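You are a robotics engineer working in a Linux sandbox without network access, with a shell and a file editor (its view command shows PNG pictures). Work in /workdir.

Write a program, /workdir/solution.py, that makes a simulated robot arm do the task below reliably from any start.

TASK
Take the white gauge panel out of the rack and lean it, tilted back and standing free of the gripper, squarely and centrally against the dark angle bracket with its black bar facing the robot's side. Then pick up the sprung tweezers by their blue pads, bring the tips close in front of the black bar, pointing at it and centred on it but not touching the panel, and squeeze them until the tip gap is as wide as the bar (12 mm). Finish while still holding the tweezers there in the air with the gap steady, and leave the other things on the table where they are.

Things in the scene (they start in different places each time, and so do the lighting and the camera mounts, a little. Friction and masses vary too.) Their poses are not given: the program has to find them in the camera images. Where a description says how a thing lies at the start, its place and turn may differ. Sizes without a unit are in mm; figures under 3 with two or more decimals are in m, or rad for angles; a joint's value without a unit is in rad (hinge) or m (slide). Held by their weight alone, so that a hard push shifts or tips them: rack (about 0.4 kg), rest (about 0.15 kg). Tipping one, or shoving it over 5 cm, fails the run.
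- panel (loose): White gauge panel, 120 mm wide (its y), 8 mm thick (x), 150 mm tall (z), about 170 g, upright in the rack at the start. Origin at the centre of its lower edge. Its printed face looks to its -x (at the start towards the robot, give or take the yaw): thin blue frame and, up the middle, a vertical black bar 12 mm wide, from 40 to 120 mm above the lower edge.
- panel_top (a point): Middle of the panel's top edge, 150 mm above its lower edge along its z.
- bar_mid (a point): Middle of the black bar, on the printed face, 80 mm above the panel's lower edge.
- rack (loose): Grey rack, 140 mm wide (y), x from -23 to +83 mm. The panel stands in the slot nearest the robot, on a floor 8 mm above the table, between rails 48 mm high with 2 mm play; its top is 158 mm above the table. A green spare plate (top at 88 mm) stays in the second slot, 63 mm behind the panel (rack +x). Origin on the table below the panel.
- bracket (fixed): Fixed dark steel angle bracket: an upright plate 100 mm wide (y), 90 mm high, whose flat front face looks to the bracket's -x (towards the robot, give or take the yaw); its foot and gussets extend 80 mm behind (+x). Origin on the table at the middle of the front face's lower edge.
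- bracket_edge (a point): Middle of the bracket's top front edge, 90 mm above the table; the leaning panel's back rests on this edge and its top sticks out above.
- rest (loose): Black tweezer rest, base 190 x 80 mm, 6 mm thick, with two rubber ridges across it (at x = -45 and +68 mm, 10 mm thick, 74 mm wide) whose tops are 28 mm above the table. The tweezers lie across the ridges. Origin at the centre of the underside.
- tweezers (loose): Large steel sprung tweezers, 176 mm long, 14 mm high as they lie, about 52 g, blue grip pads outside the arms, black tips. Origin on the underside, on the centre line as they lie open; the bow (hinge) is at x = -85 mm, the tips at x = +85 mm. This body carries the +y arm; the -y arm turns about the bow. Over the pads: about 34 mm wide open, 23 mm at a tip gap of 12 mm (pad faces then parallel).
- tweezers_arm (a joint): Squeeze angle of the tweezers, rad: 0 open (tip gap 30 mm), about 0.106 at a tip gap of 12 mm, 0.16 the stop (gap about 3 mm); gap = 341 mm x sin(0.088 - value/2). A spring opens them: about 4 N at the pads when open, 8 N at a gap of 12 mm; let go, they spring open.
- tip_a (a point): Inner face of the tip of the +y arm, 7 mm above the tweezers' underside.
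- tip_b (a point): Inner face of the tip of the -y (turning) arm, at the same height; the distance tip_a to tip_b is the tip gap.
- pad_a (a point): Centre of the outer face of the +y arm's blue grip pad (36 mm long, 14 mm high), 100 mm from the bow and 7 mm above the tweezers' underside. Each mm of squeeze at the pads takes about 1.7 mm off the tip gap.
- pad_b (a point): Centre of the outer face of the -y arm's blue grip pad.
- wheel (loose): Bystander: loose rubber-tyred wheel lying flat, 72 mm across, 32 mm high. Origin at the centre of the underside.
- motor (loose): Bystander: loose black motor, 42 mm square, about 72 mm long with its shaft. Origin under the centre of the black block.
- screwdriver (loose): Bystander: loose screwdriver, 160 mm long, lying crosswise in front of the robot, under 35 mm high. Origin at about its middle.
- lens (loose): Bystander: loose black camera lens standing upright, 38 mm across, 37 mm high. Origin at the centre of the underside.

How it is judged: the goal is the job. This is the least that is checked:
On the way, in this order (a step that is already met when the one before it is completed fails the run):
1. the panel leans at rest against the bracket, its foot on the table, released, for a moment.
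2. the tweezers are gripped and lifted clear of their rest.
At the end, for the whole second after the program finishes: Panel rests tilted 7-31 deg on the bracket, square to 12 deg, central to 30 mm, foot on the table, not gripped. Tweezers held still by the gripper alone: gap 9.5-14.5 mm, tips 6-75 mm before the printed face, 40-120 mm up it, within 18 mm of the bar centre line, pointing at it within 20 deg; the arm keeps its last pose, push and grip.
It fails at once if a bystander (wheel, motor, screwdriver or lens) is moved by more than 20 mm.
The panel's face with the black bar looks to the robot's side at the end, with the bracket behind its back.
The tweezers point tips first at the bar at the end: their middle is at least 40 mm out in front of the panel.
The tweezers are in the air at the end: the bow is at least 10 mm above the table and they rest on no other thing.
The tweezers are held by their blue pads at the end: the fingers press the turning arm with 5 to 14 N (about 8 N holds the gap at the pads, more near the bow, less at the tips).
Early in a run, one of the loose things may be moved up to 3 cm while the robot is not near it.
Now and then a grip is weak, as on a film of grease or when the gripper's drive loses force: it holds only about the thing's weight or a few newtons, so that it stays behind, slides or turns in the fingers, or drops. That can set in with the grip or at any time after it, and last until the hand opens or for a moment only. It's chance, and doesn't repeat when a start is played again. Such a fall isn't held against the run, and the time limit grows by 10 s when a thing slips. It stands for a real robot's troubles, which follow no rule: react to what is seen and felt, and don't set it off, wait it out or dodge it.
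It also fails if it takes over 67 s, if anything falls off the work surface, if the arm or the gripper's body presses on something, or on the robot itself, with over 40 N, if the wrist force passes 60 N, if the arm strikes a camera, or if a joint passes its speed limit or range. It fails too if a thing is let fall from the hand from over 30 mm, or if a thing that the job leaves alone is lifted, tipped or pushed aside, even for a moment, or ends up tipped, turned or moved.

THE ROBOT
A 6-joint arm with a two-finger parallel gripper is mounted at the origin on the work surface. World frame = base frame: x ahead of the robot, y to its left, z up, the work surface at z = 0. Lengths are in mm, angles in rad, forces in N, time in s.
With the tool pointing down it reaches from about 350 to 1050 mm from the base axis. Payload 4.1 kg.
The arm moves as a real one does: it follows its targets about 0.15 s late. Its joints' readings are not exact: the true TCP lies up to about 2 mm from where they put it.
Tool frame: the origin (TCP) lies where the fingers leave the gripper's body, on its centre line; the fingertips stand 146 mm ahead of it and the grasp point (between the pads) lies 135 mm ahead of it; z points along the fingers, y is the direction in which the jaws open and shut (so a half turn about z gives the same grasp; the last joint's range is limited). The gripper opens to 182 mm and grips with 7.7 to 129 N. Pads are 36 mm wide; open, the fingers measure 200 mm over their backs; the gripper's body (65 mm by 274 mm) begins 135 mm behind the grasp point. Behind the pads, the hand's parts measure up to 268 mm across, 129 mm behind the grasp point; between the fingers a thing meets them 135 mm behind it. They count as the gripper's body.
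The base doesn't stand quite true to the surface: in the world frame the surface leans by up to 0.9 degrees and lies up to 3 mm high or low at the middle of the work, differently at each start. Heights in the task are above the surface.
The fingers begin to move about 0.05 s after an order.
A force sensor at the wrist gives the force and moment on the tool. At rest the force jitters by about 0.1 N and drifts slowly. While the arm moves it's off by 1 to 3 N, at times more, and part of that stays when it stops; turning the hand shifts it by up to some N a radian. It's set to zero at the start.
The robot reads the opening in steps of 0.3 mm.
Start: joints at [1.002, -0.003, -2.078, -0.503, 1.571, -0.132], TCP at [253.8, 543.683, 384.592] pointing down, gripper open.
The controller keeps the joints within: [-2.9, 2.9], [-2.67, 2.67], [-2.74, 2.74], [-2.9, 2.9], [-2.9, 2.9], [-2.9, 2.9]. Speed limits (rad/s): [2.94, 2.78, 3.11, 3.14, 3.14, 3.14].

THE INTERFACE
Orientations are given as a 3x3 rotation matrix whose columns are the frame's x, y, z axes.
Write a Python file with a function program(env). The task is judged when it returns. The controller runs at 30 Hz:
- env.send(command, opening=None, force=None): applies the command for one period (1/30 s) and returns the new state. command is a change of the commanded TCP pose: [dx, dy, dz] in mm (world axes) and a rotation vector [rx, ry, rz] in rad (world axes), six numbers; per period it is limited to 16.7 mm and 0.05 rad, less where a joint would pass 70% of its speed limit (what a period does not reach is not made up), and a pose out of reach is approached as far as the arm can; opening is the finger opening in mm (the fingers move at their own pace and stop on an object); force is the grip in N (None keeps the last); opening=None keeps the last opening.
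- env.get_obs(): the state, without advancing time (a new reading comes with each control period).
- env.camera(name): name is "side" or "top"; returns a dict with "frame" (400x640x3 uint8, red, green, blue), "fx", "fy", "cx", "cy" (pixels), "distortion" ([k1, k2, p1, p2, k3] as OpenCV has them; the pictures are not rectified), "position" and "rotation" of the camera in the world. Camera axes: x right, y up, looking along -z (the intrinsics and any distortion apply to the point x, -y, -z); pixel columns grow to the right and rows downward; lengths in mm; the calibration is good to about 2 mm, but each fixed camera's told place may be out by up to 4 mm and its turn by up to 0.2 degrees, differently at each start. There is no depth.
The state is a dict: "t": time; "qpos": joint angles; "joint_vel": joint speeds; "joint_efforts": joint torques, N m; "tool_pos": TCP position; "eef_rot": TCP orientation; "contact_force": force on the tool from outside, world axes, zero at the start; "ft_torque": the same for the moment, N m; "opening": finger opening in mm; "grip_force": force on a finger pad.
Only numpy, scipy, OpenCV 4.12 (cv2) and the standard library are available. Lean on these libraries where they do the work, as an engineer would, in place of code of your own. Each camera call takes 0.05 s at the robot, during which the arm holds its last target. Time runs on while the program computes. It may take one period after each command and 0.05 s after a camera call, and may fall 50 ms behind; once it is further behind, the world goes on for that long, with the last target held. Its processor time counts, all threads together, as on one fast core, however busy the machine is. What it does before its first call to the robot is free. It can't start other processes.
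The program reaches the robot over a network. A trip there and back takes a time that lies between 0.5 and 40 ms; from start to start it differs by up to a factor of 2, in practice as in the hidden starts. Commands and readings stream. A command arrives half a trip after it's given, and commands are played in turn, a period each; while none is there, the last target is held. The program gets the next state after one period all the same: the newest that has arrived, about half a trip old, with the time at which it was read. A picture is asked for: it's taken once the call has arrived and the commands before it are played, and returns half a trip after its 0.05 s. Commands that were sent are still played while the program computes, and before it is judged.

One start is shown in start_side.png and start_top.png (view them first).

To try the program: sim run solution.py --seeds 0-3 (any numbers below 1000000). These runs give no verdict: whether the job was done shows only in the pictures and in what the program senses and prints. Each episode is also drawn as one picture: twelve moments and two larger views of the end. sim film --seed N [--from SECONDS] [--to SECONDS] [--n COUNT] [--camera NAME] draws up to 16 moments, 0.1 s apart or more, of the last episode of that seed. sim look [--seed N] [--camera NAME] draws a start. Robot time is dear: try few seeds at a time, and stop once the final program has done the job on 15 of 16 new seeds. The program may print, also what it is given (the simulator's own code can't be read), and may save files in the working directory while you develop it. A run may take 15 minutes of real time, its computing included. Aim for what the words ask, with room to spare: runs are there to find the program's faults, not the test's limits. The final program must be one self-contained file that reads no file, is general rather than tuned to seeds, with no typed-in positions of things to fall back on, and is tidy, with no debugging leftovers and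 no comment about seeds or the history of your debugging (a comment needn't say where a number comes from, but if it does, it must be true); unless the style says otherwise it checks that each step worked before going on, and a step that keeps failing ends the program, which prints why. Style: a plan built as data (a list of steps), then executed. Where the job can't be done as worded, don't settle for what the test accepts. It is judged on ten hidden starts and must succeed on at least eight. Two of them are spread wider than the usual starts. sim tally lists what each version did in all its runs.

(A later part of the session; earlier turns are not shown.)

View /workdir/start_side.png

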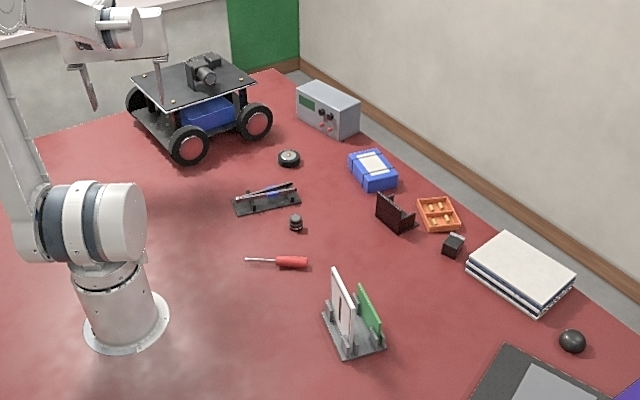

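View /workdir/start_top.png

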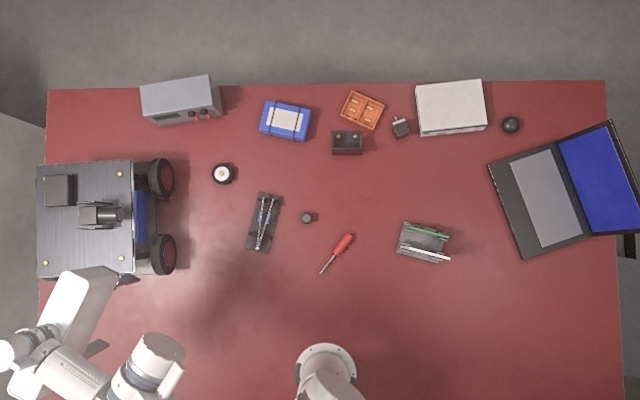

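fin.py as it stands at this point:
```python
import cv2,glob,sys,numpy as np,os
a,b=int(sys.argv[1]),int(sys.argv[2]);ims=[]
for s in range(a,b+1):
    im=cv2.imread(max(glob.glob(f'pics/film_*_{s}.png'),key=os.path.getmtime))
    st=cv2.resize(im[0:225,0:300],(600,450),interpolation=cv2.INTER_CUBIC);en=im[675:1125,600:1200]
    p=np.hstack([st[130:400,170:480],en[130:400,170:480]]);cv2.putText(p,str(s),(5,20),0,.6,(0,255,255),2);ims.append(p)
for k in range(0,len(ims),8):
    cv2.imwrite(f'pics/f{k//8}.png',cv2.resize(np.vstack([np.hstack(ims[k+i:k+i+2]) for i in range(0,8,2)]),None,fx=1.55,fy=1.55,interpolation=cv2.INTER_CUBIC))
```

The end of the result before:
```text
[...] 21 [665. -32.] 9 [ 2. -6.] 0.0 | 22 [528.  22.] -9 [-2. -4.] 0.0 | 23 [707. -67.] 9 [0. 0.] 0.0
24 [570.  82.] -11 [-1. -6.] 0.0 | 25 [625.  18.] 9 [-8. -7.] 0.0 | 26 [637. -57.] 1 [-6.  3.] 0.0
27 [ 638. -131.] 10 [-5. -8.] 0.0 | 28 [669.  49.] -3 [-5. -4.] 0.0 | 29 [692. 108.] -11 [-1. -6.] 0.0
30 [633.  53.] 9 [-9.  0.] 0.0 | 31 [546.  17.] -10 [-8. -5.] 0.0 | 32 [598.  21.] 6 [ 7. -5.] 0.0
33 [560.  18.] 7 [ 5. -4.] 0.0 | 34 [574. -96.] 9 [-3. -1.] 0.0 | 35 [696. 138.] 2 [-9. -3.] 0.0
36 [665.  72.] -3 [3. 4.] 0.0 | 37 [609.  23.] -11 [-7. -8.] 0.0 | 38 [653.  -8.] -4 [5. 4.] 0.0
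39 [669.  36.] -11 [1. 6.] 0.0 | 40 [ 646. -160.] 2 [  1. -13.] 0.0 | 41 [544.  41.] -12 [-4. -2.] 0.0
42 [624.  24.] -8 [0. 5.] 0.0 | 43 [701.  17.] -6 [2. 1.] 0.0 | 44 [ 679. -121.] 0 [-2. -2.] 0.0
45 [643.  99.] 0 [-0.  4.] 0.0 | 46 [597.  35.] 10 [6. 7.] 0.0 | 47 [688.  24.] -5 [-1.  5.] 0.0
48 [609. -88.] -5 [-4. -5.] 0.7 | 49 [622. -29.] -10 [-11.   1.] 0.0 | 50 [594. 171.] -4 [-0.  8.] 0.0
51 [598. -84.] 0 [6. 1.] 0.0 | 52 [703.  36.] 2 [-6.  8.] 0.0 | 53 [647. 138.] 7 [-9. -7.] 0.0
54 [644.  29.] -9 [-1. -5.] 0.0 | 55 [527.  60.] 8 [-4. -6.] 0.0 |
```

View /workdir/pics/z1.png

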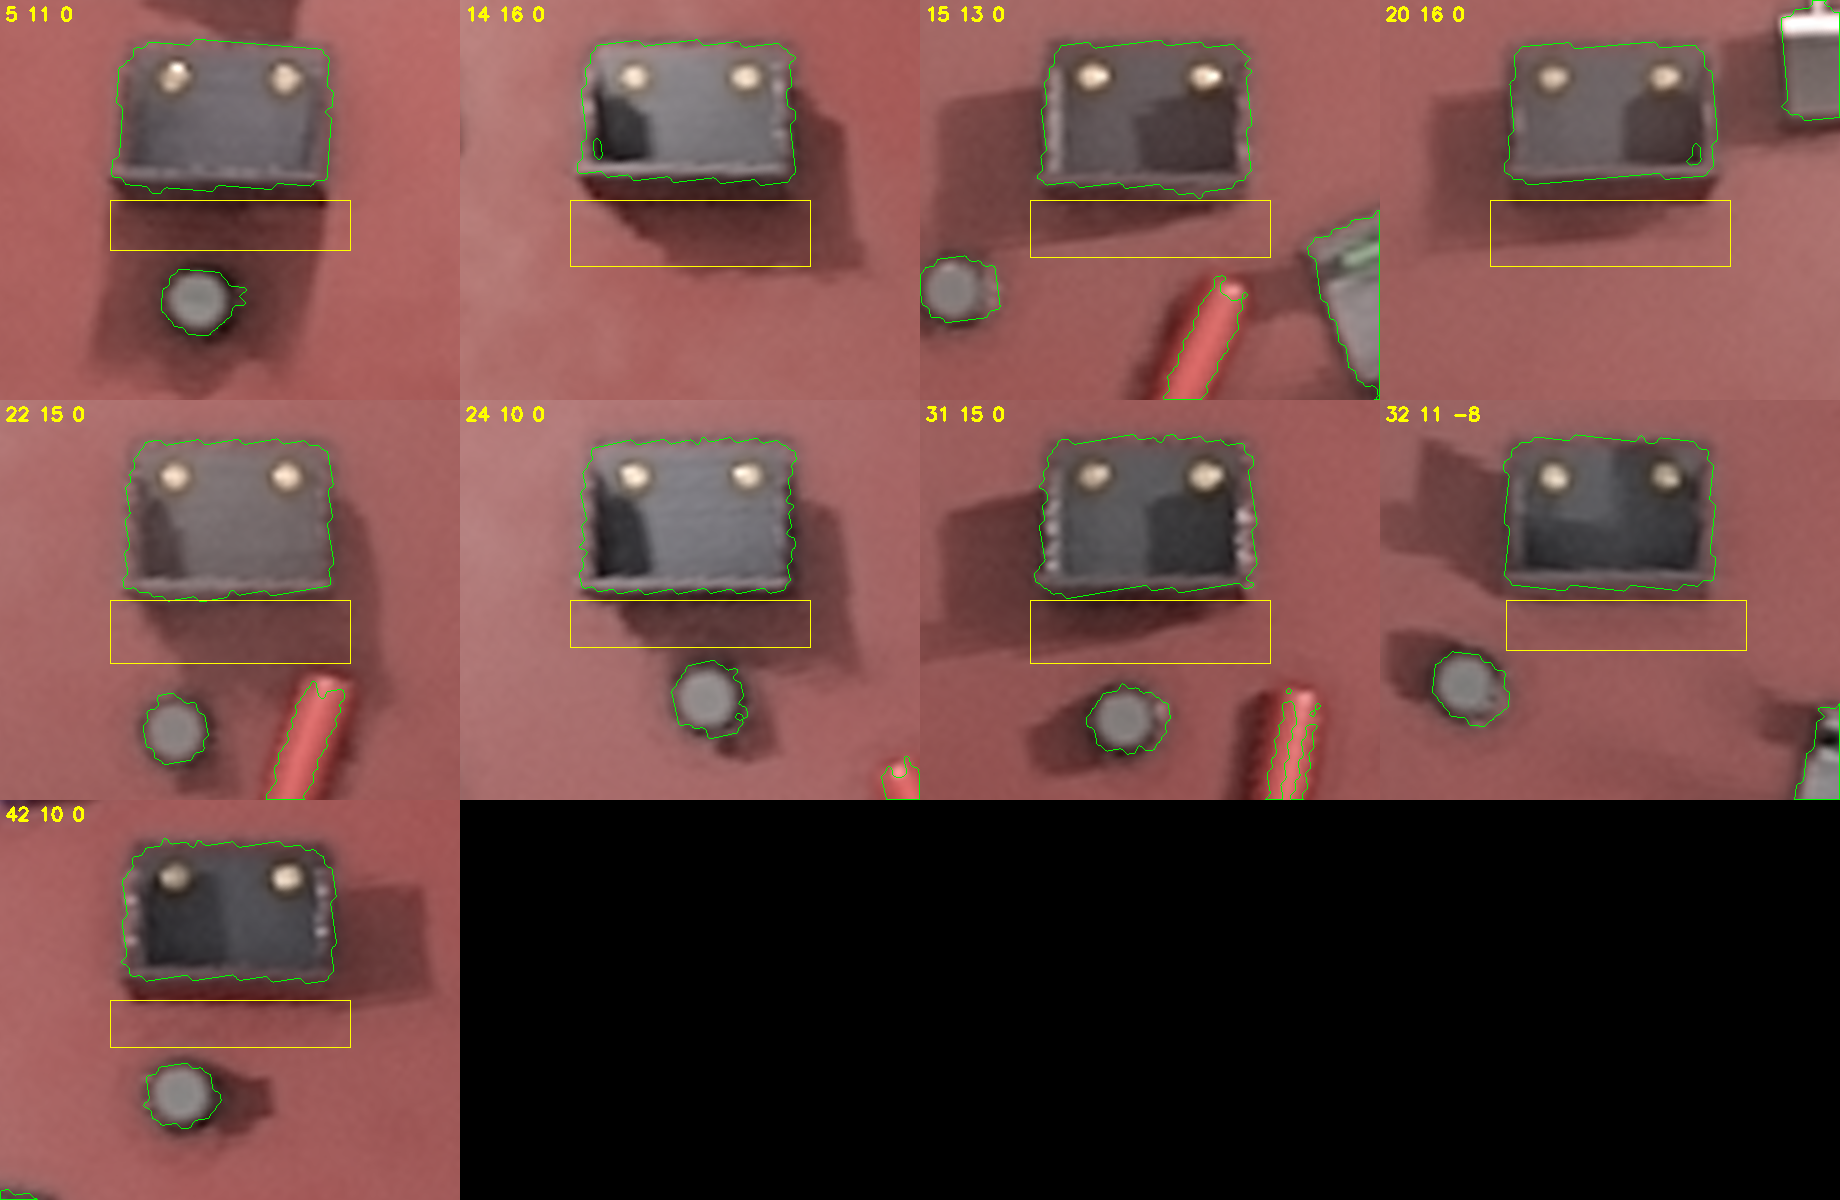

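```bash
cd /workdir; sim run solution.py --seeds 2 | grep -v printed | sed 's/(forces.*limit)//'; sim run solution.py --seeds 300-307 | grep -v -e printed -e drawn | sed 's/(forces.*limit)//'; sed -n '1,60p;/the things$/,/^def leaning/p' solution.py
```

```text
seed 2: ran (31.01 s, 0.73 s of it while the program computed)
  peaks : {'wrist_N': 12.57, 'joint_speed': 0.33}
    Done: the panel leans at 10 deg, and the tweezers' pads are held 23.0 mm wide with 7.7 N.
seed 2 drawn, picture: /workdir/pics/film_129_2.png
1 run
seed 300: ran (32.85 s, 0.79 s of it while the program computed)
  peaks : {'wrist_N': 10.72, 'joint_speed': 0.36}
    Done: the panel leans at 16 deg, and the tweezers' pads are held 23.0 mm wide with 8.0 N.
seed 301: ran (33.76 s, 0.79 s of it while the program computed)
  peaks : {'wrist_N': 11.72, 'joint_speed': 0.38}
    Done: the panel leans at 15 deg, and the tweezers' pads are held 23.0 mm wide with 7.9 N.
seed 302: ran (32.33 s, 0.76 s of it while the program computed)
  peaks : {'wrist_N': 11.22, 'joint_speed': 0.32}
    Done: the panel leans at 15 deg, and the tweezers' pads are held 23.0 mm wide with 7.7 N.
seed 303: ran (33.87 s, 0.87 s of it while the program computed)
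  peaks : {'wrist_N': 9.14, 'joint_speed': 0.26}
    Done: the panel leans at 16 deg, and the tweezers' pads are held 23.0 mm wide with 7.7 N.
seed 304: ran (32.4 s, 0.67 s of it while the program computed)
  peaks : {'wrist_N': 9.92, 'joint_speed': 0.4}
    Done: the panel leans at 16 deg, and the tweezers' pads are held 23.0 mm wide with 7.8 N.
seed 305: ran (32.31 s, 0.75 s of it while the program computed)
  peaks : {'wrist_N': 8.92, 'joint_speed': 0.31}
    Done: the panel leans at 15 deg, and the tweezers' pads are held 23.0 mm wide with 8.0 N.
seed 306: ran (32.64 s, 0.7 s of it while the program computed)
  peaks : {'wrist_N': 10.47, 'joint_speed': 0.37}
    Done: the panel leans at 16 deg, and the tweezers' pads are held 23.0 mm wide with 8.1 N.
seed 307: ran (32.52 s, 0.64 s of it while the program computed)
  peaks : {'wrist_N': 7.52, 'joint_speed': 0.34}
    Done: the panel leans at 14 deg, and the tweezers' pads are held 23.0 mm wide with 7.8 N.
8 run
"""Lean the gauge panel on the bracket, then hold the squeezed tweezers in front of its bar.

The job is the list PLAN at the end of the file. Each step checks its own result and raises
StepFailed if it did not work; the executor then goes back to the step that PLAN names for it.
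Things are found by fitting the outlines of box models to the pictures. Units: mm, rad, N, s.
"""
import itertools
from collections import Counter, deque, namedtuple

import cv2
import numpy as np
from scipy.optimize import minimize
from scipy.spatial.transform import Rotation

cv2.setNumThreads(1)

PERIOD = 1 / 30
GRASP_OFFSET = 135.0          # TCP to grasp point
FINGERTIP = 11.0              # grasp point to fingertips
TRAVEL_HEIGHT = 215.0         # of the grasp point with an empty hand
ATTEMPTS = 3                  # failures of one step that end the program

BRACKET_HEIGHT = 90.0
SPARE_PLATE_TOP = 88.0
RIDGE_TOP = 28.0

LEAN = np.radians(16)         # tilt of the panel where its foot has room
STEEPEST_LEAN = np.radians(10)
GENTLE_FORCE = 10.0
PANEL_FORCE = 30.0
FIRST_LIFT = 25.0             # leaves the panel's foot between the rack's rails

TWEEZER_FORCE = 20.0          # an upper limit: the opening sets the squeeze
PADS_CARRIED = 25.0           # width over the blue pads on the way
PADS_SQUEEZED = 23.0          # and at a tip gap of 12 mm
TWEEZER_HEIGHT = 150.0        # of the grasp point on the way
OVERHANG = 62.0               # see dodge_bulky_things
MAX_TURN = np.radians(10)     # of the tweezers in the fingers
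STAND_OFF = 25.0              # tips to printed face


class StepFailed(Exception):
    pass


class Slipped(StepFailed):
    """The held thing slid, turned or fell, or the grip went weak."""


def require(condition, reason, failure=StepFailed):
    if not condition:
        raise failure(reason)


# ---------------------------------------------------------------- geometry

def turn(rx=0.0, ry=0.0, rz=0.0):
    """Rotation about x, then y, then z (fixed axes)."""
    return Rotation.from_euler("xyz", [rx, ry, rz]).as_matrix()

# ---------------------------------------------------------------- the things

SIDES = (-1, 1)
ON_RACK_FLOOR = Pose((0, 0, 8))
PANEL_BODY = [box((-4, 4), (-60, 60), (0, 149.9))]
PANEL_TOP = [box((-4, 4), (-60, 60), (149.9, 150))]
PANEL_BAR = [box((-4.2, -4.1), (-6, 6), (40, 120))]
PANEL_FRAME = [box((-4.2, -4.1), (49.5 * s, 52.5 * s), (9, 141)) for s in SIDES] + [
    box((-4.2, -4.1), (-51, 51), (z - 1.5, z + 1.5)) for z in (9, 141)]
SPARE_PLATE = [box((60, 66), (-58, 58), (8, SPARE_PLATE_TOP))]
RACK_BODY = [box((-23, 83), (-70, 70), (0, 8))] + [
    box((x - 11, x + 11), (35 * s, 66 * s), (8, 48)) for x in (0, 63) for s in SIDES]
BRACKET_BODY = [box((0, 6), (-50, 50), (0, BRACKET_HEIGHT)), box((6, 80), (-50, 50), (0, 6))] + [
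    box((6, 58), (43 * s, 48 * s), (6, 52)) for s in SIDES]
BRACKET_GREY = BRACKET_BODY[1:] + [   # without the front face, which mirrors the table
    box((0, 6), (-50, 50), (89.9, BRACKET_HEIGHT)), box((6, 12), (-48, 48), (6, 89))]
BOLTS = [box((56.4, 66.6), (22.9 * s, 33.1 * s), (6, 10)) for s in SIDES]
REST_BODY = [box((-95, 95), (-40, 40), (0, 6))] + [
    box((x - 5, x + 5), (-37, 37), (6, RIDGE_TOP)) for x in (-45, 68)]
PADS = Pose((15, 0, 7))       # in the tweezers' frame
TIPS = Pose((85, 0, 7))
BOW_TO_PADS = 100.0


def tweezer_arms(length, thickness, height, half_angle=0.088):
    """The same box on both arms, measured from the bow."""
    return [box(length, np.multiply(thickness, s), height, Pose((-85, 0, 0), turn(rz=s * half_angle)))
            for s in SIDES]


def gripper_boxes(opening):
    """The gripper about its grasp point."""
    return [box((-34, 34), (-137, 137), (-260, -128))] + [
        box((-21, 21), (s * opening / 2, s * (opening / 2 + 12)), (-135, 14)) for s in SIDES]


PANEL = Model(("grey", 1, PANEL_BODY), ("bright", 2, PANEL_TOP), ("dark", 2, PANEL_BAR), ("dark", 0.6, PANEL_FRAME))
RACK = Model(("grey", 1, RACK_BODY + SPARE_PLATE), ("green", 2, SPARE_PLATE))
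BRACKET_FROM_SIDE = Model(("dark", 1, BRACKET_BODY), ("bright", 1, BOLTS))
BRACKET_FROM_TOP = Model(("grey", 1, BRACKET_GREY), ("bright", 3, BOLTS))
REST = Model(("dark", 1, REST_BODY), ("grey", 1, REST_BODY))
BOW = [box((-91, -80), (-4, 4), (13.9, 14))]
TWEEZERS = Model(("blue", 3, tweezer_arms((82, 118), (3, 8.2), (0, 14))),
                 ("bright", 1, tweezer_arms((5, 157), (0, 3), (13.9, 14)) + BOW))
HELD_TWEEZERS = Model(("new", 1, tweezer_arms((-5, 170), (0, 2), (2, 12), 0.035)),
                      ("dark", 1, tweezer_arms((152, 170), (0, 2.1), (1.9, 12.1), 0.035)),
                      ("bright", 1, BOW))

DOWN = np.diag([1.0, -1.0, -1.0])
HALF_TURN = Pose(R=turn(rz=np.pi))
PANEL_GRASP = Pose((0, 0, 122), turn(rz=np.pi / 2) @ DOWN)   # hand in the panel's frame
TWEEZER_GRASP = PADS * Pose((0, 0, -2), DOWN)                # hand in the tweezers' frame


def leaning(bracket, tilt, shift=0.0, yaw=0.0):
```

```bash
cd /workdir; sim run solution.py --seeds 308-315 | grep -v -e printed -e drawn | sed 's/(forces.*limit)//'; python3 fin.py 300 315; sim tally | tail -8 | cut -c1-260
```

View /workdir/pics/f0.png

View /workdir/pics/f1.png

```text
seed 308: ran (32.15 s, 0.72 s of it while the program computed)
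  peaks : {'wrist_N': 10.66, 'joint_speed': 0.33}
    Done: the panel leans at 15 deg, and the tweezers' pads are held 23.0 mm wide with 7.8 N.
seed 309: ran (34.29 s, 0.87 s of it while the program computed)
  peaks : {'wrist_N': 16.21, 'joint_speed': 0.29}
    Done: the panel leans at 15 deg, and the tweezers' pads are held 23.0 mm wide with 7.8 N.
seed 310: ran (33.45 s, 0.79 s of it while the program computed)
  peaks : {'wrist_N': 8.31, 'joint_speed': 0.25}
    Done: the panel leans at 14 deg, and the tweezers' pads are held 23.0 mm wide with 7.7 N.
seed 311: ran (33.41 s, 0.72 s of it while the program computed)
  peaks : {'wrist_N': 10.67, 'joint_speed': 0.26}
    Done: the panel leans at 15 deg, and the tweezers' pads are held 23.0 mm wide with 7.7 N.
seed 312: ran (42.28 s, 0.77 s of it while the program computed)
  peaks : {'wrist_N': 18.95, 'joint_speed': 0.26}
    8.4 s, lift_panel: the panel did not rise with the hand
    24.6 s, lift_panel: the panel did not rise with the hand
    40.9 s, lift_panel: the panel did not rise with the hand
    Giving up: lift_panel failed 3 times (the panel did not rise with the hand).
seed 313: ran (32.12 s, 0.6 s of it while the program computed)
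  peaks : {'wrist_N': 10.27, 'joint_speed': 0.38}
    Done: the panel leans at 15 deg, and the tweezers' pads are held 23.0 mm wide with 7.7 N.
seed 314: ran (33.55 s, 0.68 s of it while the program computed)
  peaks : {'wrist_N': 11.03, 'joint_speed': 0.3}
    Done: the panel leans at 16 deg, and the tweezers' pads are held 23.0 mm wide with 8.0 N.
seed 315: ran (31.19 s, 0.67 s of it while the program computed)
  peaks : {'wrist_N': 10.99, 'joint_speed': 0.37}
    Done: the panel leans at 15 deg, and the tweezers' pads are held 23.0 mm wide with 8.2 N.
8 run
version 14, dC.py: 2 runs, on seeds 7-8; peak wrist force 43 N, highest fall 75 mm, largest shift of a thing to be left alone 1 mm
version 15, solution.py: 16 runs, on seeds 100-115; peak wrist force 12 N, highest fall 0 mm, largest shift of a thing to be left alone 6 mm
version 16, dev.py: 3 runs, on seeds 110-112; peak wrist force 12 N, highest fall 0 mm, largest shift of a thing to be left alone 6 mm
version 17, dev.py: 5 runs, on seeds 110-114; peak wrist force 12 N, highest fall 0 mm, largest shift of a thing to be left alone 7 mm
version 18, grab.py: 40 runs, on seeds 200-239; peak wrist force 0 N, highest fall 0 mm, largest shift of a thing to be left alone 0 mm
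version 19, dC.py: 1 runs, on seeds 110; peak wrist force 12 N, highest fall 0 mm, largest shift of a thing to be left alone 6 mm
version 20, dA.py: 1 runs, on seeds 7; peak wrist force 8 N, highest fall 66 mm, largest shift of a thing to be left alone 0 mm
version 21, solution.py as it stands: 17 runs, on seeds 2,300-315; peak wrist force 19 N, highest fall 0 mm, largest shift of a thing to be left alone 11 mm
```

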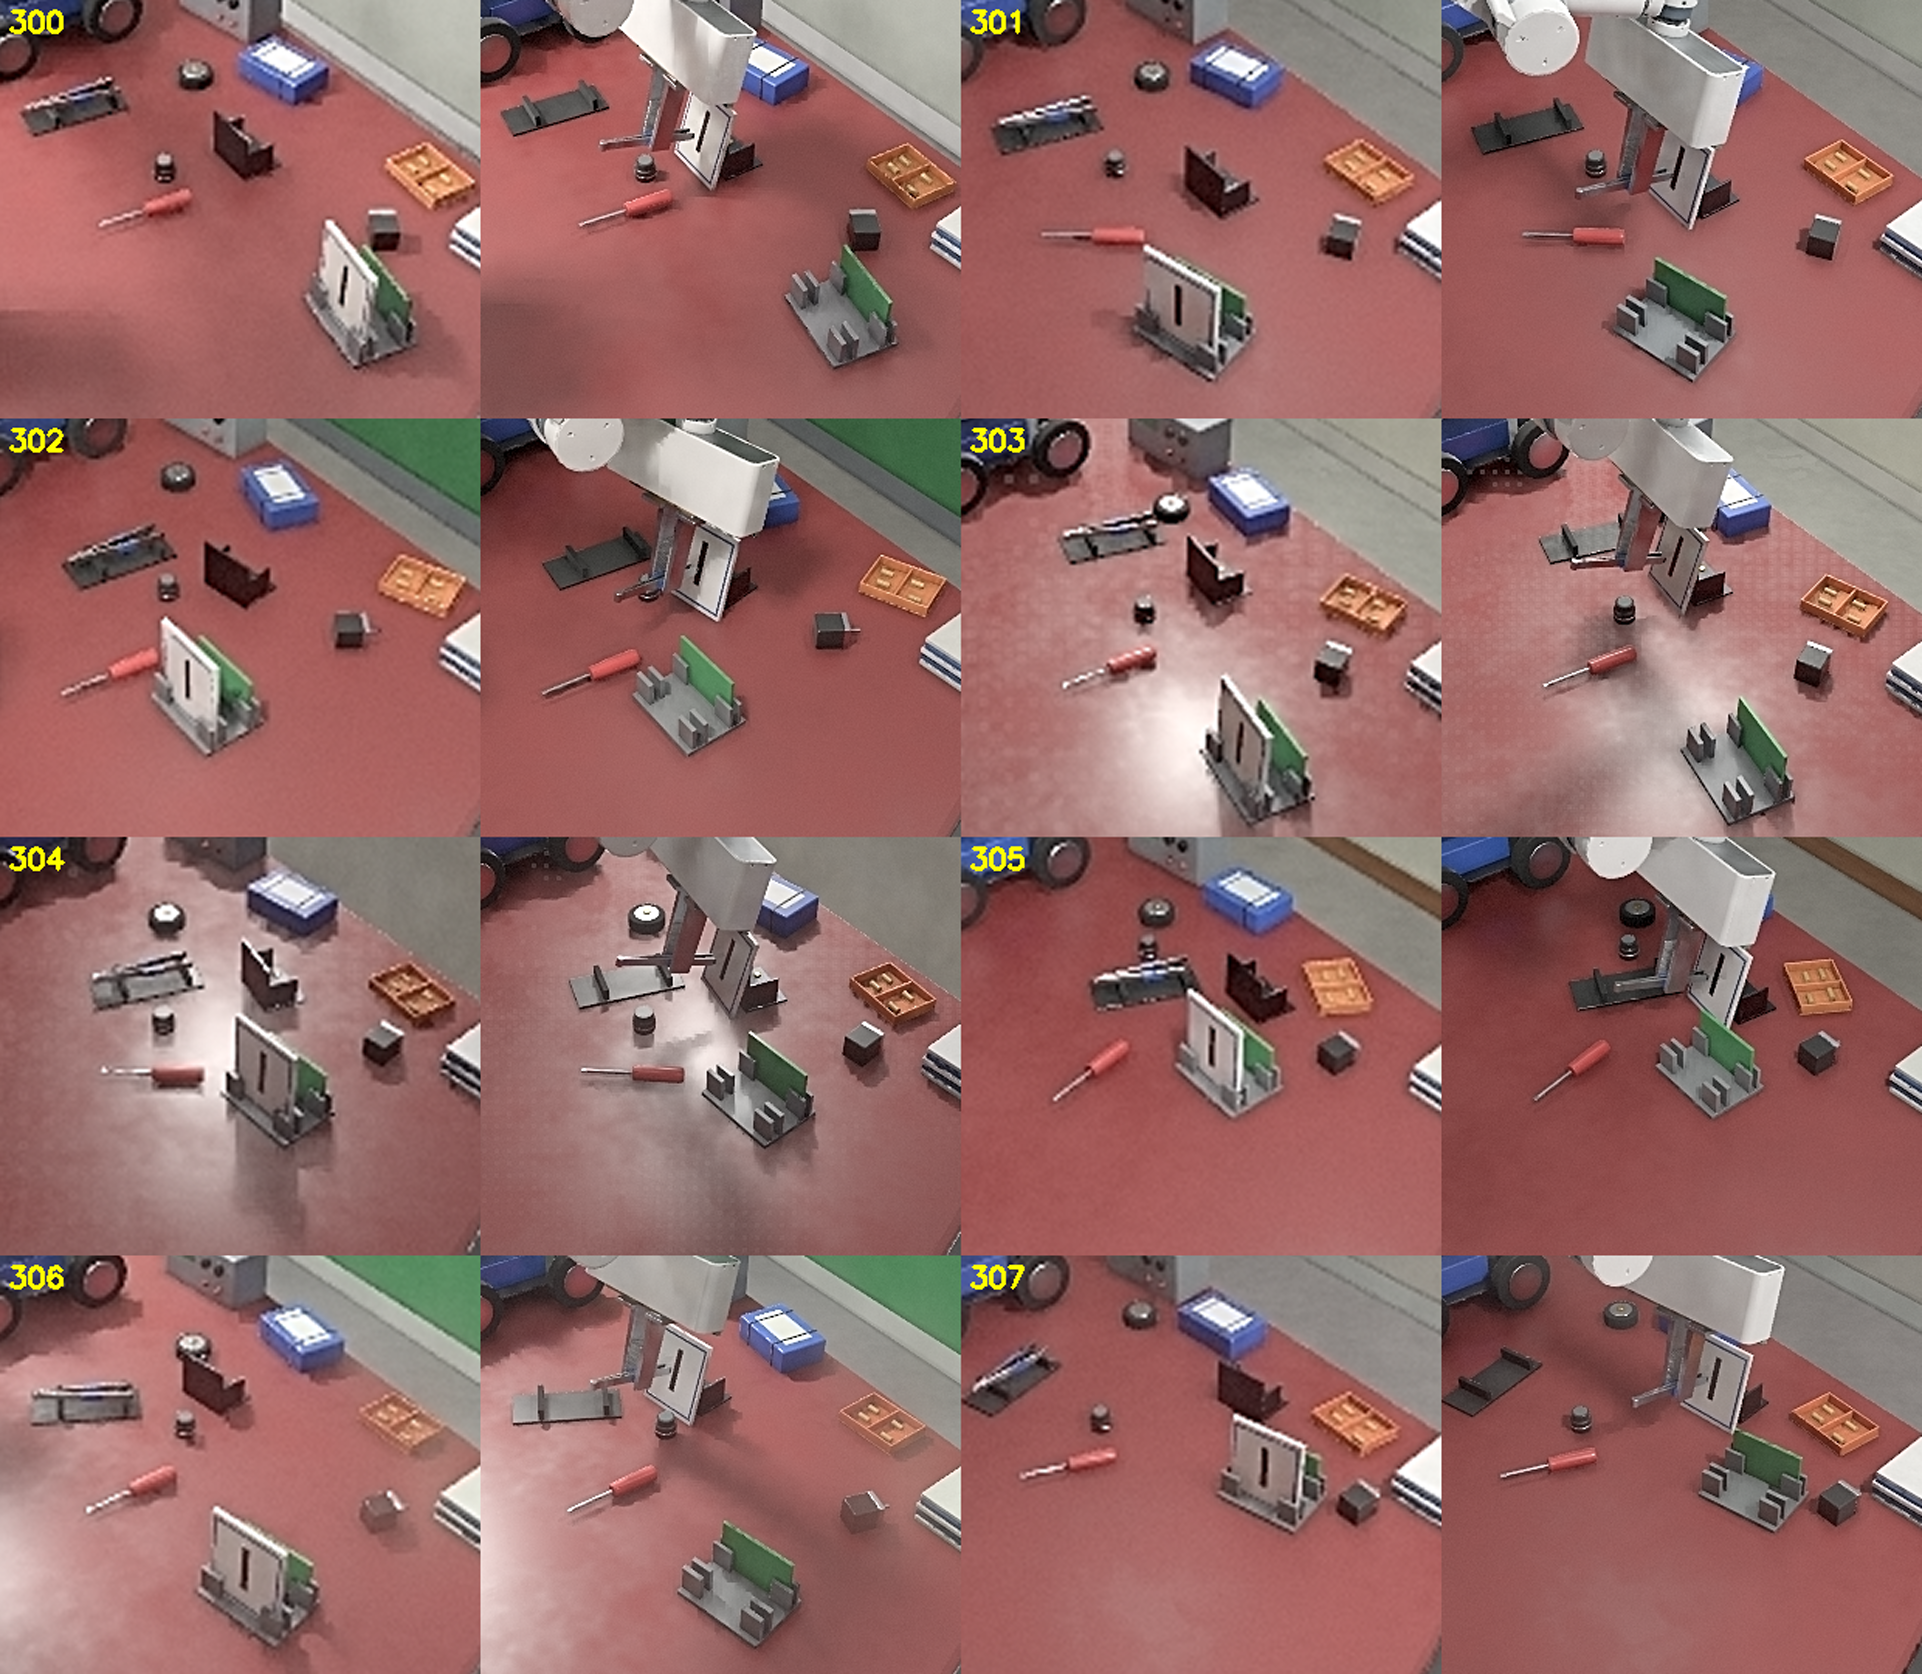

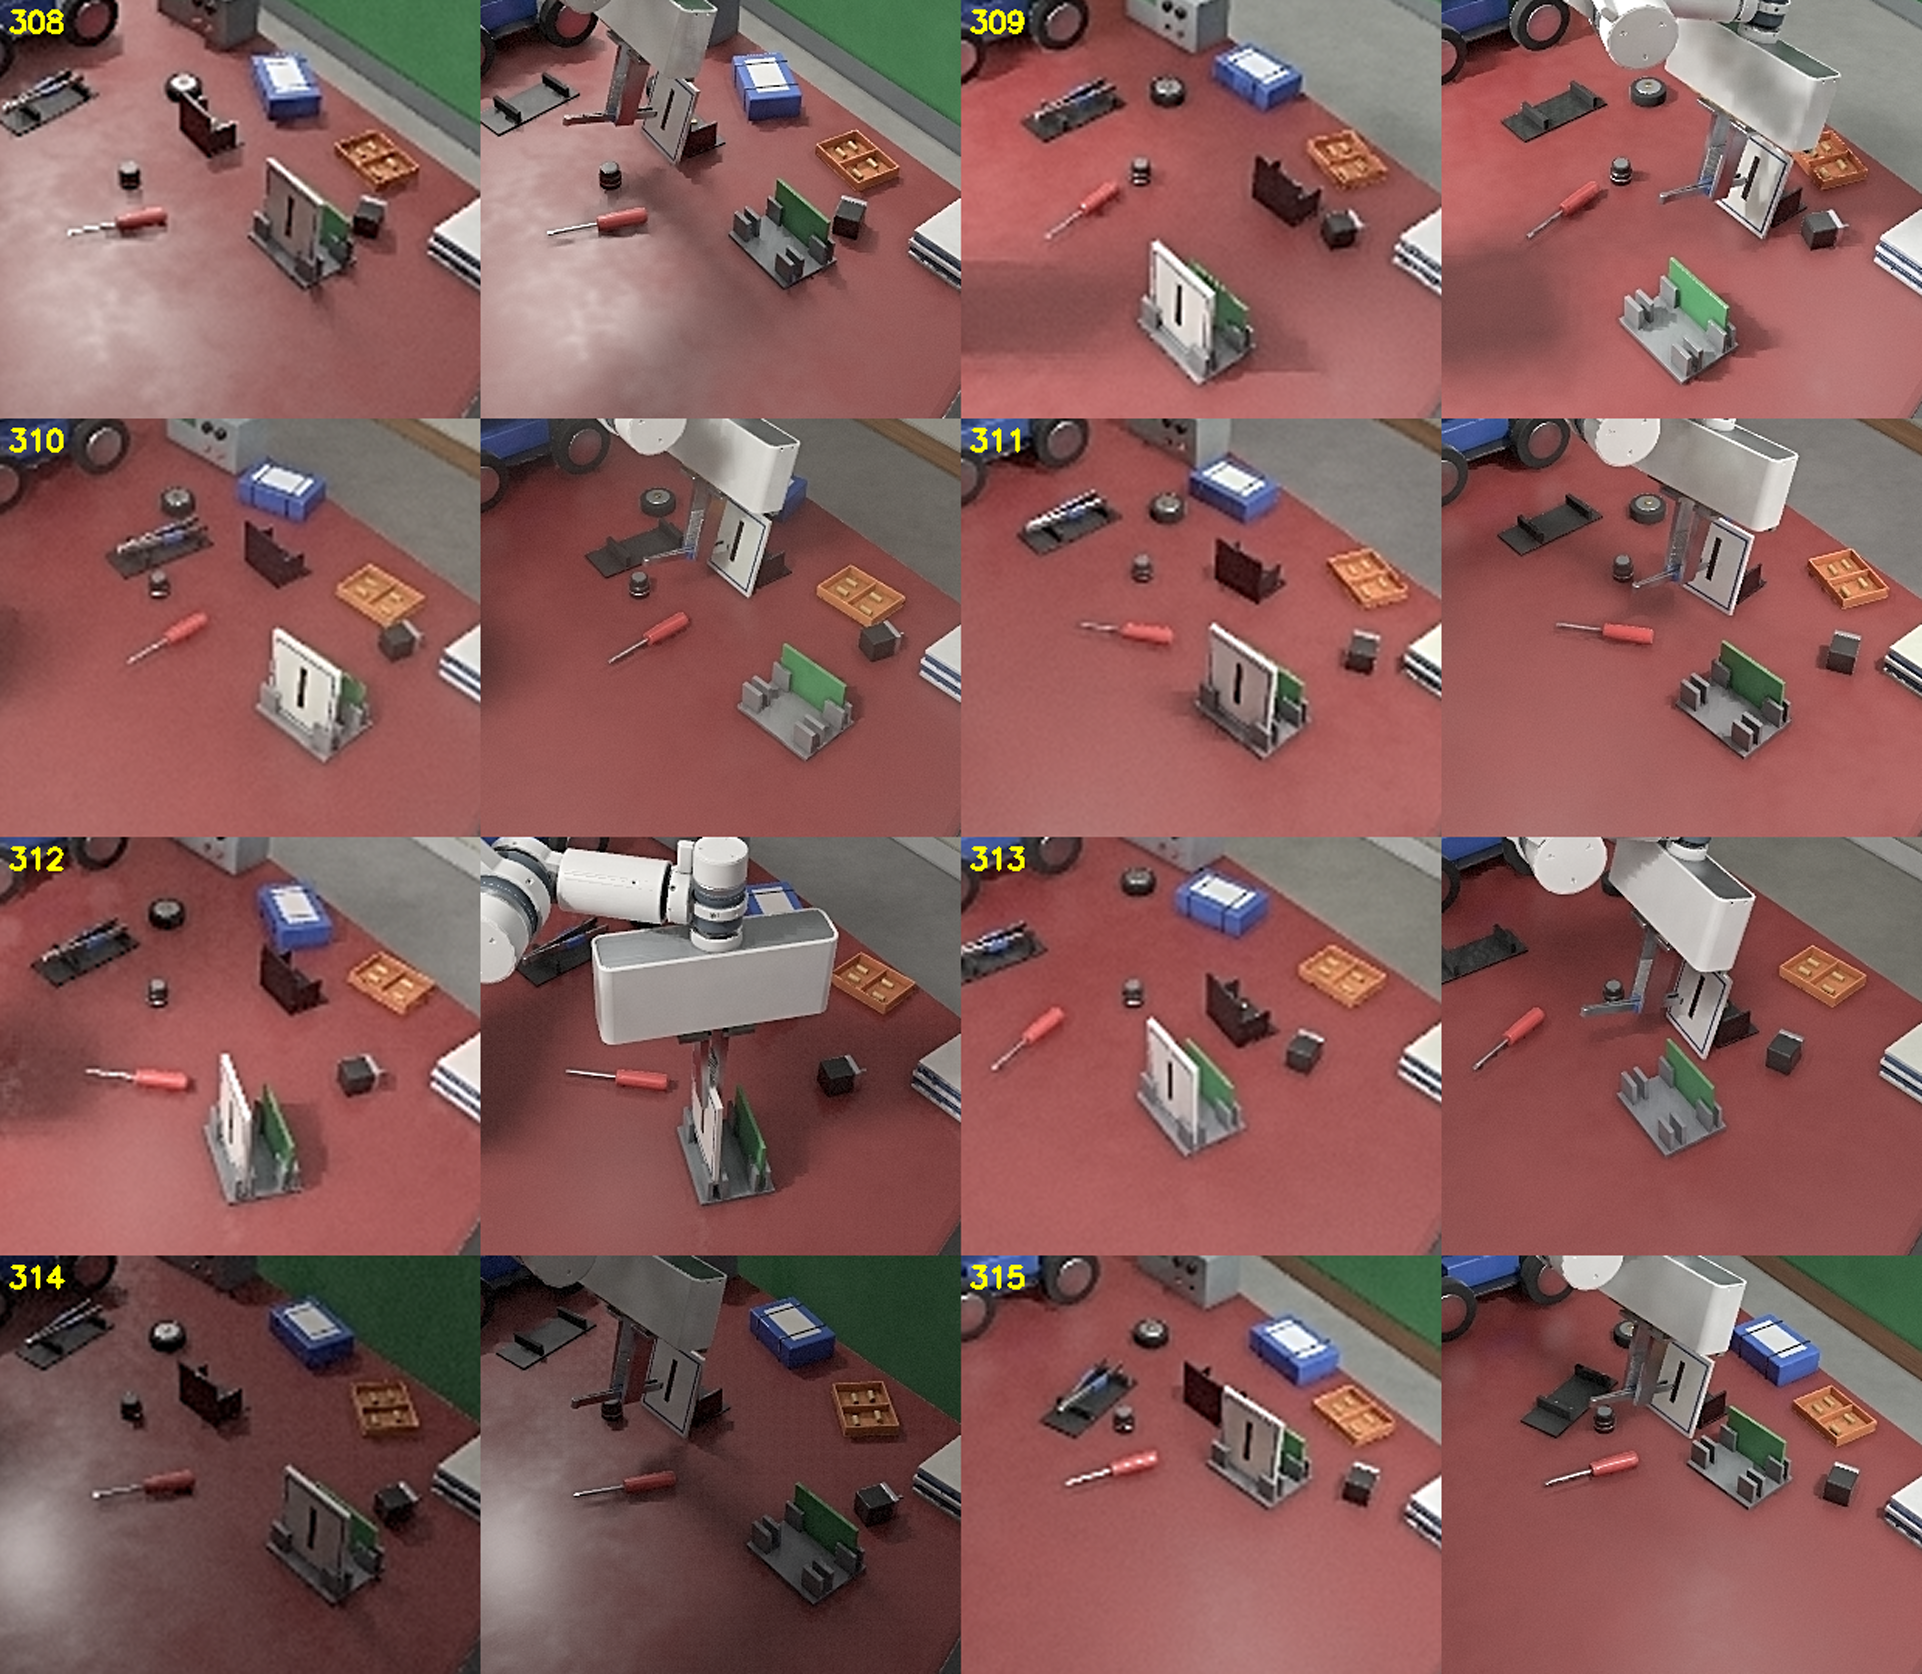

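```bash
cd /workdir; sim tally | cut -c1-200 | head -16; cat solution.py dbg.py > dev.py; echo "ATTEMPTS=1" >> dev.py; cat rec.py >> dev.py; sim run dev.py --seeds 312 | grep -v -e printed -e drawn; sim tally | tail -1
cat > mv.py <<'E'
from solution import *
import pickle,glob,os
np.set_printoptions(precision=1,suppress=True,linewidth=200)
ims=[]
for f in sorted(glob.glob('data/run_*'),key=os.path.getmtime):
    L,S=pickle.load(open(f,'rb'));T=[x for x in S if x[0]=='top' and x[1]['tool_pos'][1]>520]
    if T[-1][1]['t']<10: continue
    a,b=View([x[2] for x in T[:2]]),View([x[2] for x in T[-2:]])
    r0=see_rack(a).pose;g=fit([a],RACK,sliding(r0),(2,2,.02),placed(PANEL_BODY,r0*ON_RACK_FLOOR)).pose;r1=fit([b],RACK,sliding(g),(8,8,.08),placed(PANEL_BODY,r0*ON_RACK_FLOOR)).pose
    F=[np.linalg.norm(o['contact_force']) for o,*_ in L if 5<o['t']<9]
    print(f,g.local(r1.p)[:2],'%.1f deg'%np.degrees(r1.yaw-g.yaw),'%.1f N'%max(F))
    ims.append(np.clip(abs(a.rgb-b.rgb)*4,0,255).astype(np.uint8)[110:290,170:480])
cv2.imwrite('pics/z2.png',cv2.resize(np.vstack([np.hstack(ims[-6:-3]),np.hstack(ims[-3:])]),None,fx=2,fy=2))
E
python3 mv.py
```

View /workdir/pics/z2.png

```text
versions 1-9: 54 runs
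version 10, dC.py: 1 runs, on seeds 5; peak wrist force 8 N, highest fall 0 mm, largest shift of a thing to be left alone 0 mm
version 11, dD.py: 1 runs, on seeds 10; peak wrist force 12 N, highest fall 0 mm, largest shift of a thing to be left alone 11 mm
version 12, dA.py: 2 runs, on seeds 3-4; peak wrist force 4 N, highest fall 74 mm, largest shift of a thing to be left alone 0 mm
version 13, dB.py: 2 runs, on seeds 5-6; peak wrist force 10 N, highest fall 76 mm, largest shift of a thing to be left alone 0 mm
version 14, dC.py: 2 runs, on seeds 7-8; peak wrist force 43 N, highest fall 75 mm, largest shift of a thing to be left alone 1 mm
version 15, solution.py: 16 runs, on seeds 100-115; peak wrist force 12 N, highest fall 0 mm, largest shift of a thing to be left alone 6 mm
version 16, dev.py: 3 runs, on seeds 110-112; peak wrist force 12 N, highest fall 0 mm, largest shift of a thing to be left alone 6 mm
version 17, dev.py: 5 runs, on seeds 110-114; peak wrist force 12 N, highest fall 0 mm, largest shift of a thing to be left alone 7 mm
version 18, grab.py: 40 runs, on seeds 200-239; peak wrist force 0 N, highest fall 0 mm, largest shift of a thing to be left alone 0 mm
version 19, dC.py: 1 runs, on seeds 110; peak wrist force 12 N, highest fall 0 mm, largest shift of a thing to be left alone 6 mm
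version 20, dA.py: 1 runs, on seeds 7; peak wrist force 8 N, highest fall 66 mm, largest shift of a thing to be left alone 0 mm
version 21, solution.py as it stands: 17 runs, on seeds 2,300-315; peak wrist force 19 N, highest fall 0 mm, largest shift of a thing to be left alone 11 mm
seed 312: ran (9.99 s, 0.3 s of it while the program computed)
  peaks (forces smoothed over 0.04 s; joint_speed as a share of its limit): {'wrist_N': 7.04, 'joint_speed': 0.26}
    lean 0.04 tilt 8.4 yaw 1.7 y 29.5
    choose_lean (16, 0)
    8.4 s, lift_panel: the panel did not rise with the hand
    Giving up: lift_panel failed 1 times (the panel did not rise with the hand).
    log 19566
1 run
version 22, dev.py: 1 runs, on seeds 312; peak wrist force 7 N, highest fall 0 mm, largest shift of a thing to be left alone 3 mm
data/run_1700495.pkl [-2.7  1. ] -0.4 deg 5.2 N
data/run_1675071.pkl [0.  0.2] -0.9 deg 8.4 N
data/run_1717756.pkl [0.2 0.3] 0.2 deg 4.5 N
data/run_37348.pkl [5.5 0.1] -0.2 deg 7.8 N
data/run_12669.pkl [1.1 0.1] -0.6 deg 6.2 N
data/run_10069.pkl [ 0.4 -0.3] -0.3 deg 4.4 N
data/run_882.pkl [-1.1  0.5] -0.8 deg 4.3 N
data/run_35521.pkl [ 2.2 -2.9] 5.3 deg 4.5 N
data/run_11511.pkl [-0.   0.1] -0.2 deg 4.2 N
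data/run_77458.pkl [-2.4  0. ] -0.1 deg 4.7 N
data/run_8699.pkl [ 0.5 -0.2] -0.2 deg 4.8 N
data/run_17470.pkl [4.7 0.5] -1.1 deg 16.2 N
data/run_13336.pkl [0.7 0.3] -0.8 deg 4.4 N
data/run_73964.pkl [0.5 0.3] -0.2 deg 4.3 N
data/run_52043.pkl [0. 0.] 0.0 deg 4.3 N
data/run_14964.pkl [0.5 0.2] -1.5 deg 4.8 N
data/run_24798.pkl [10.9  0. ] -0.3 deg 3.4 N
data/run_34374.pkl [8.4 1.5] -1.1 deg 3.3 N
data/run_34559.pkl [2.4 0.3] 0.0 deg 4.8 N
data/run_51496.pkl [ 1.3 -0.5] 0.2 deg 6.9 N
data/run_4833.pkl [-0.7  0.2] 0.6 deg 4.5 N
data/run_53306.pkl [-6.7 -0. ] -0.3 deg 4.5 N
data/run_78174.pkl [ 0.4 -0.2] 0.1 deg 3.2 N
```

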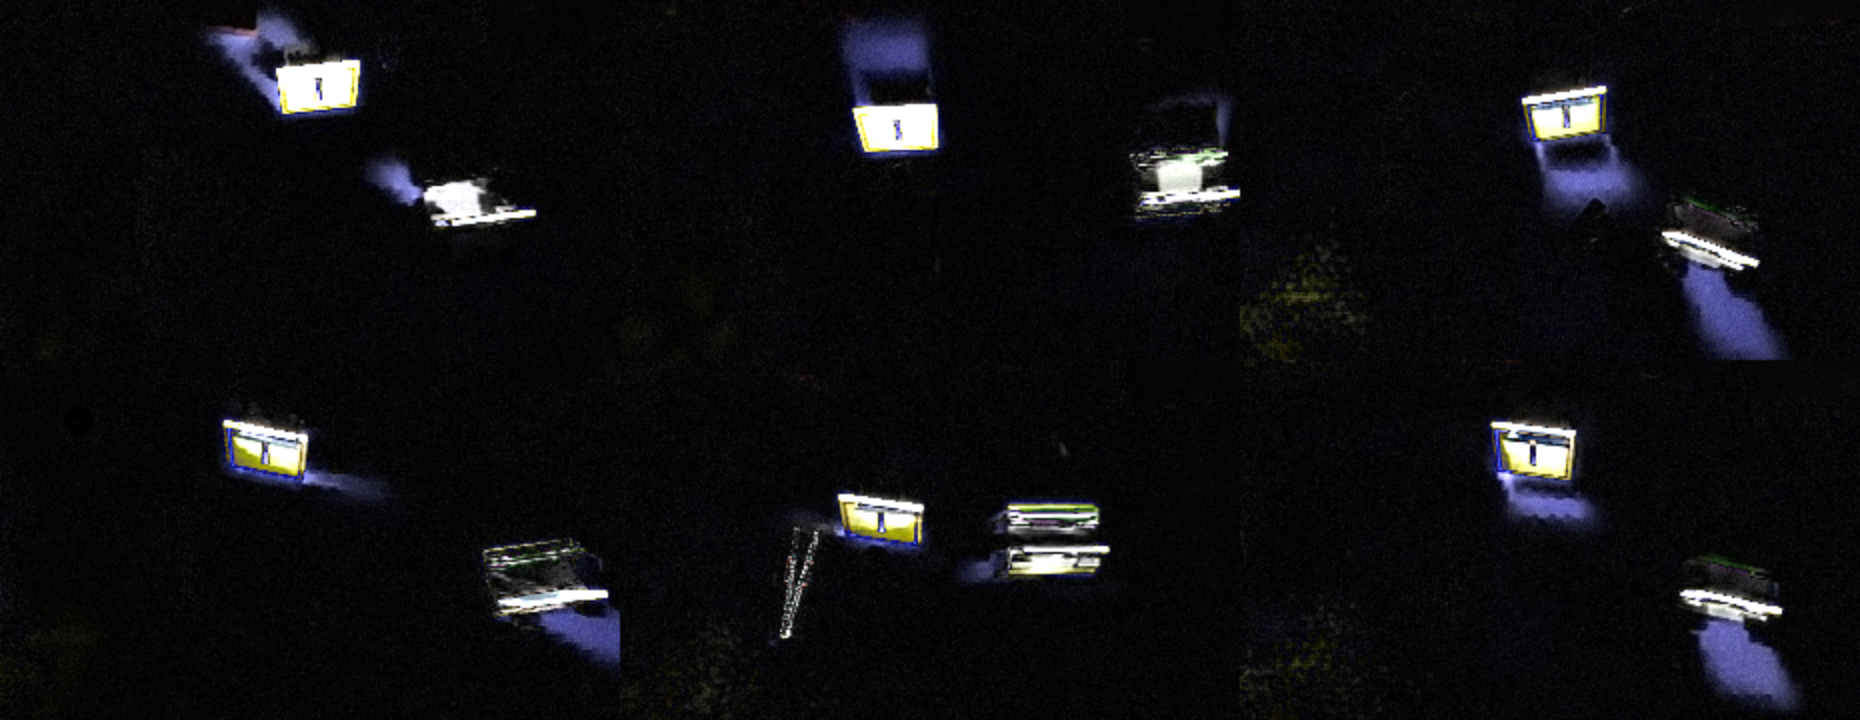

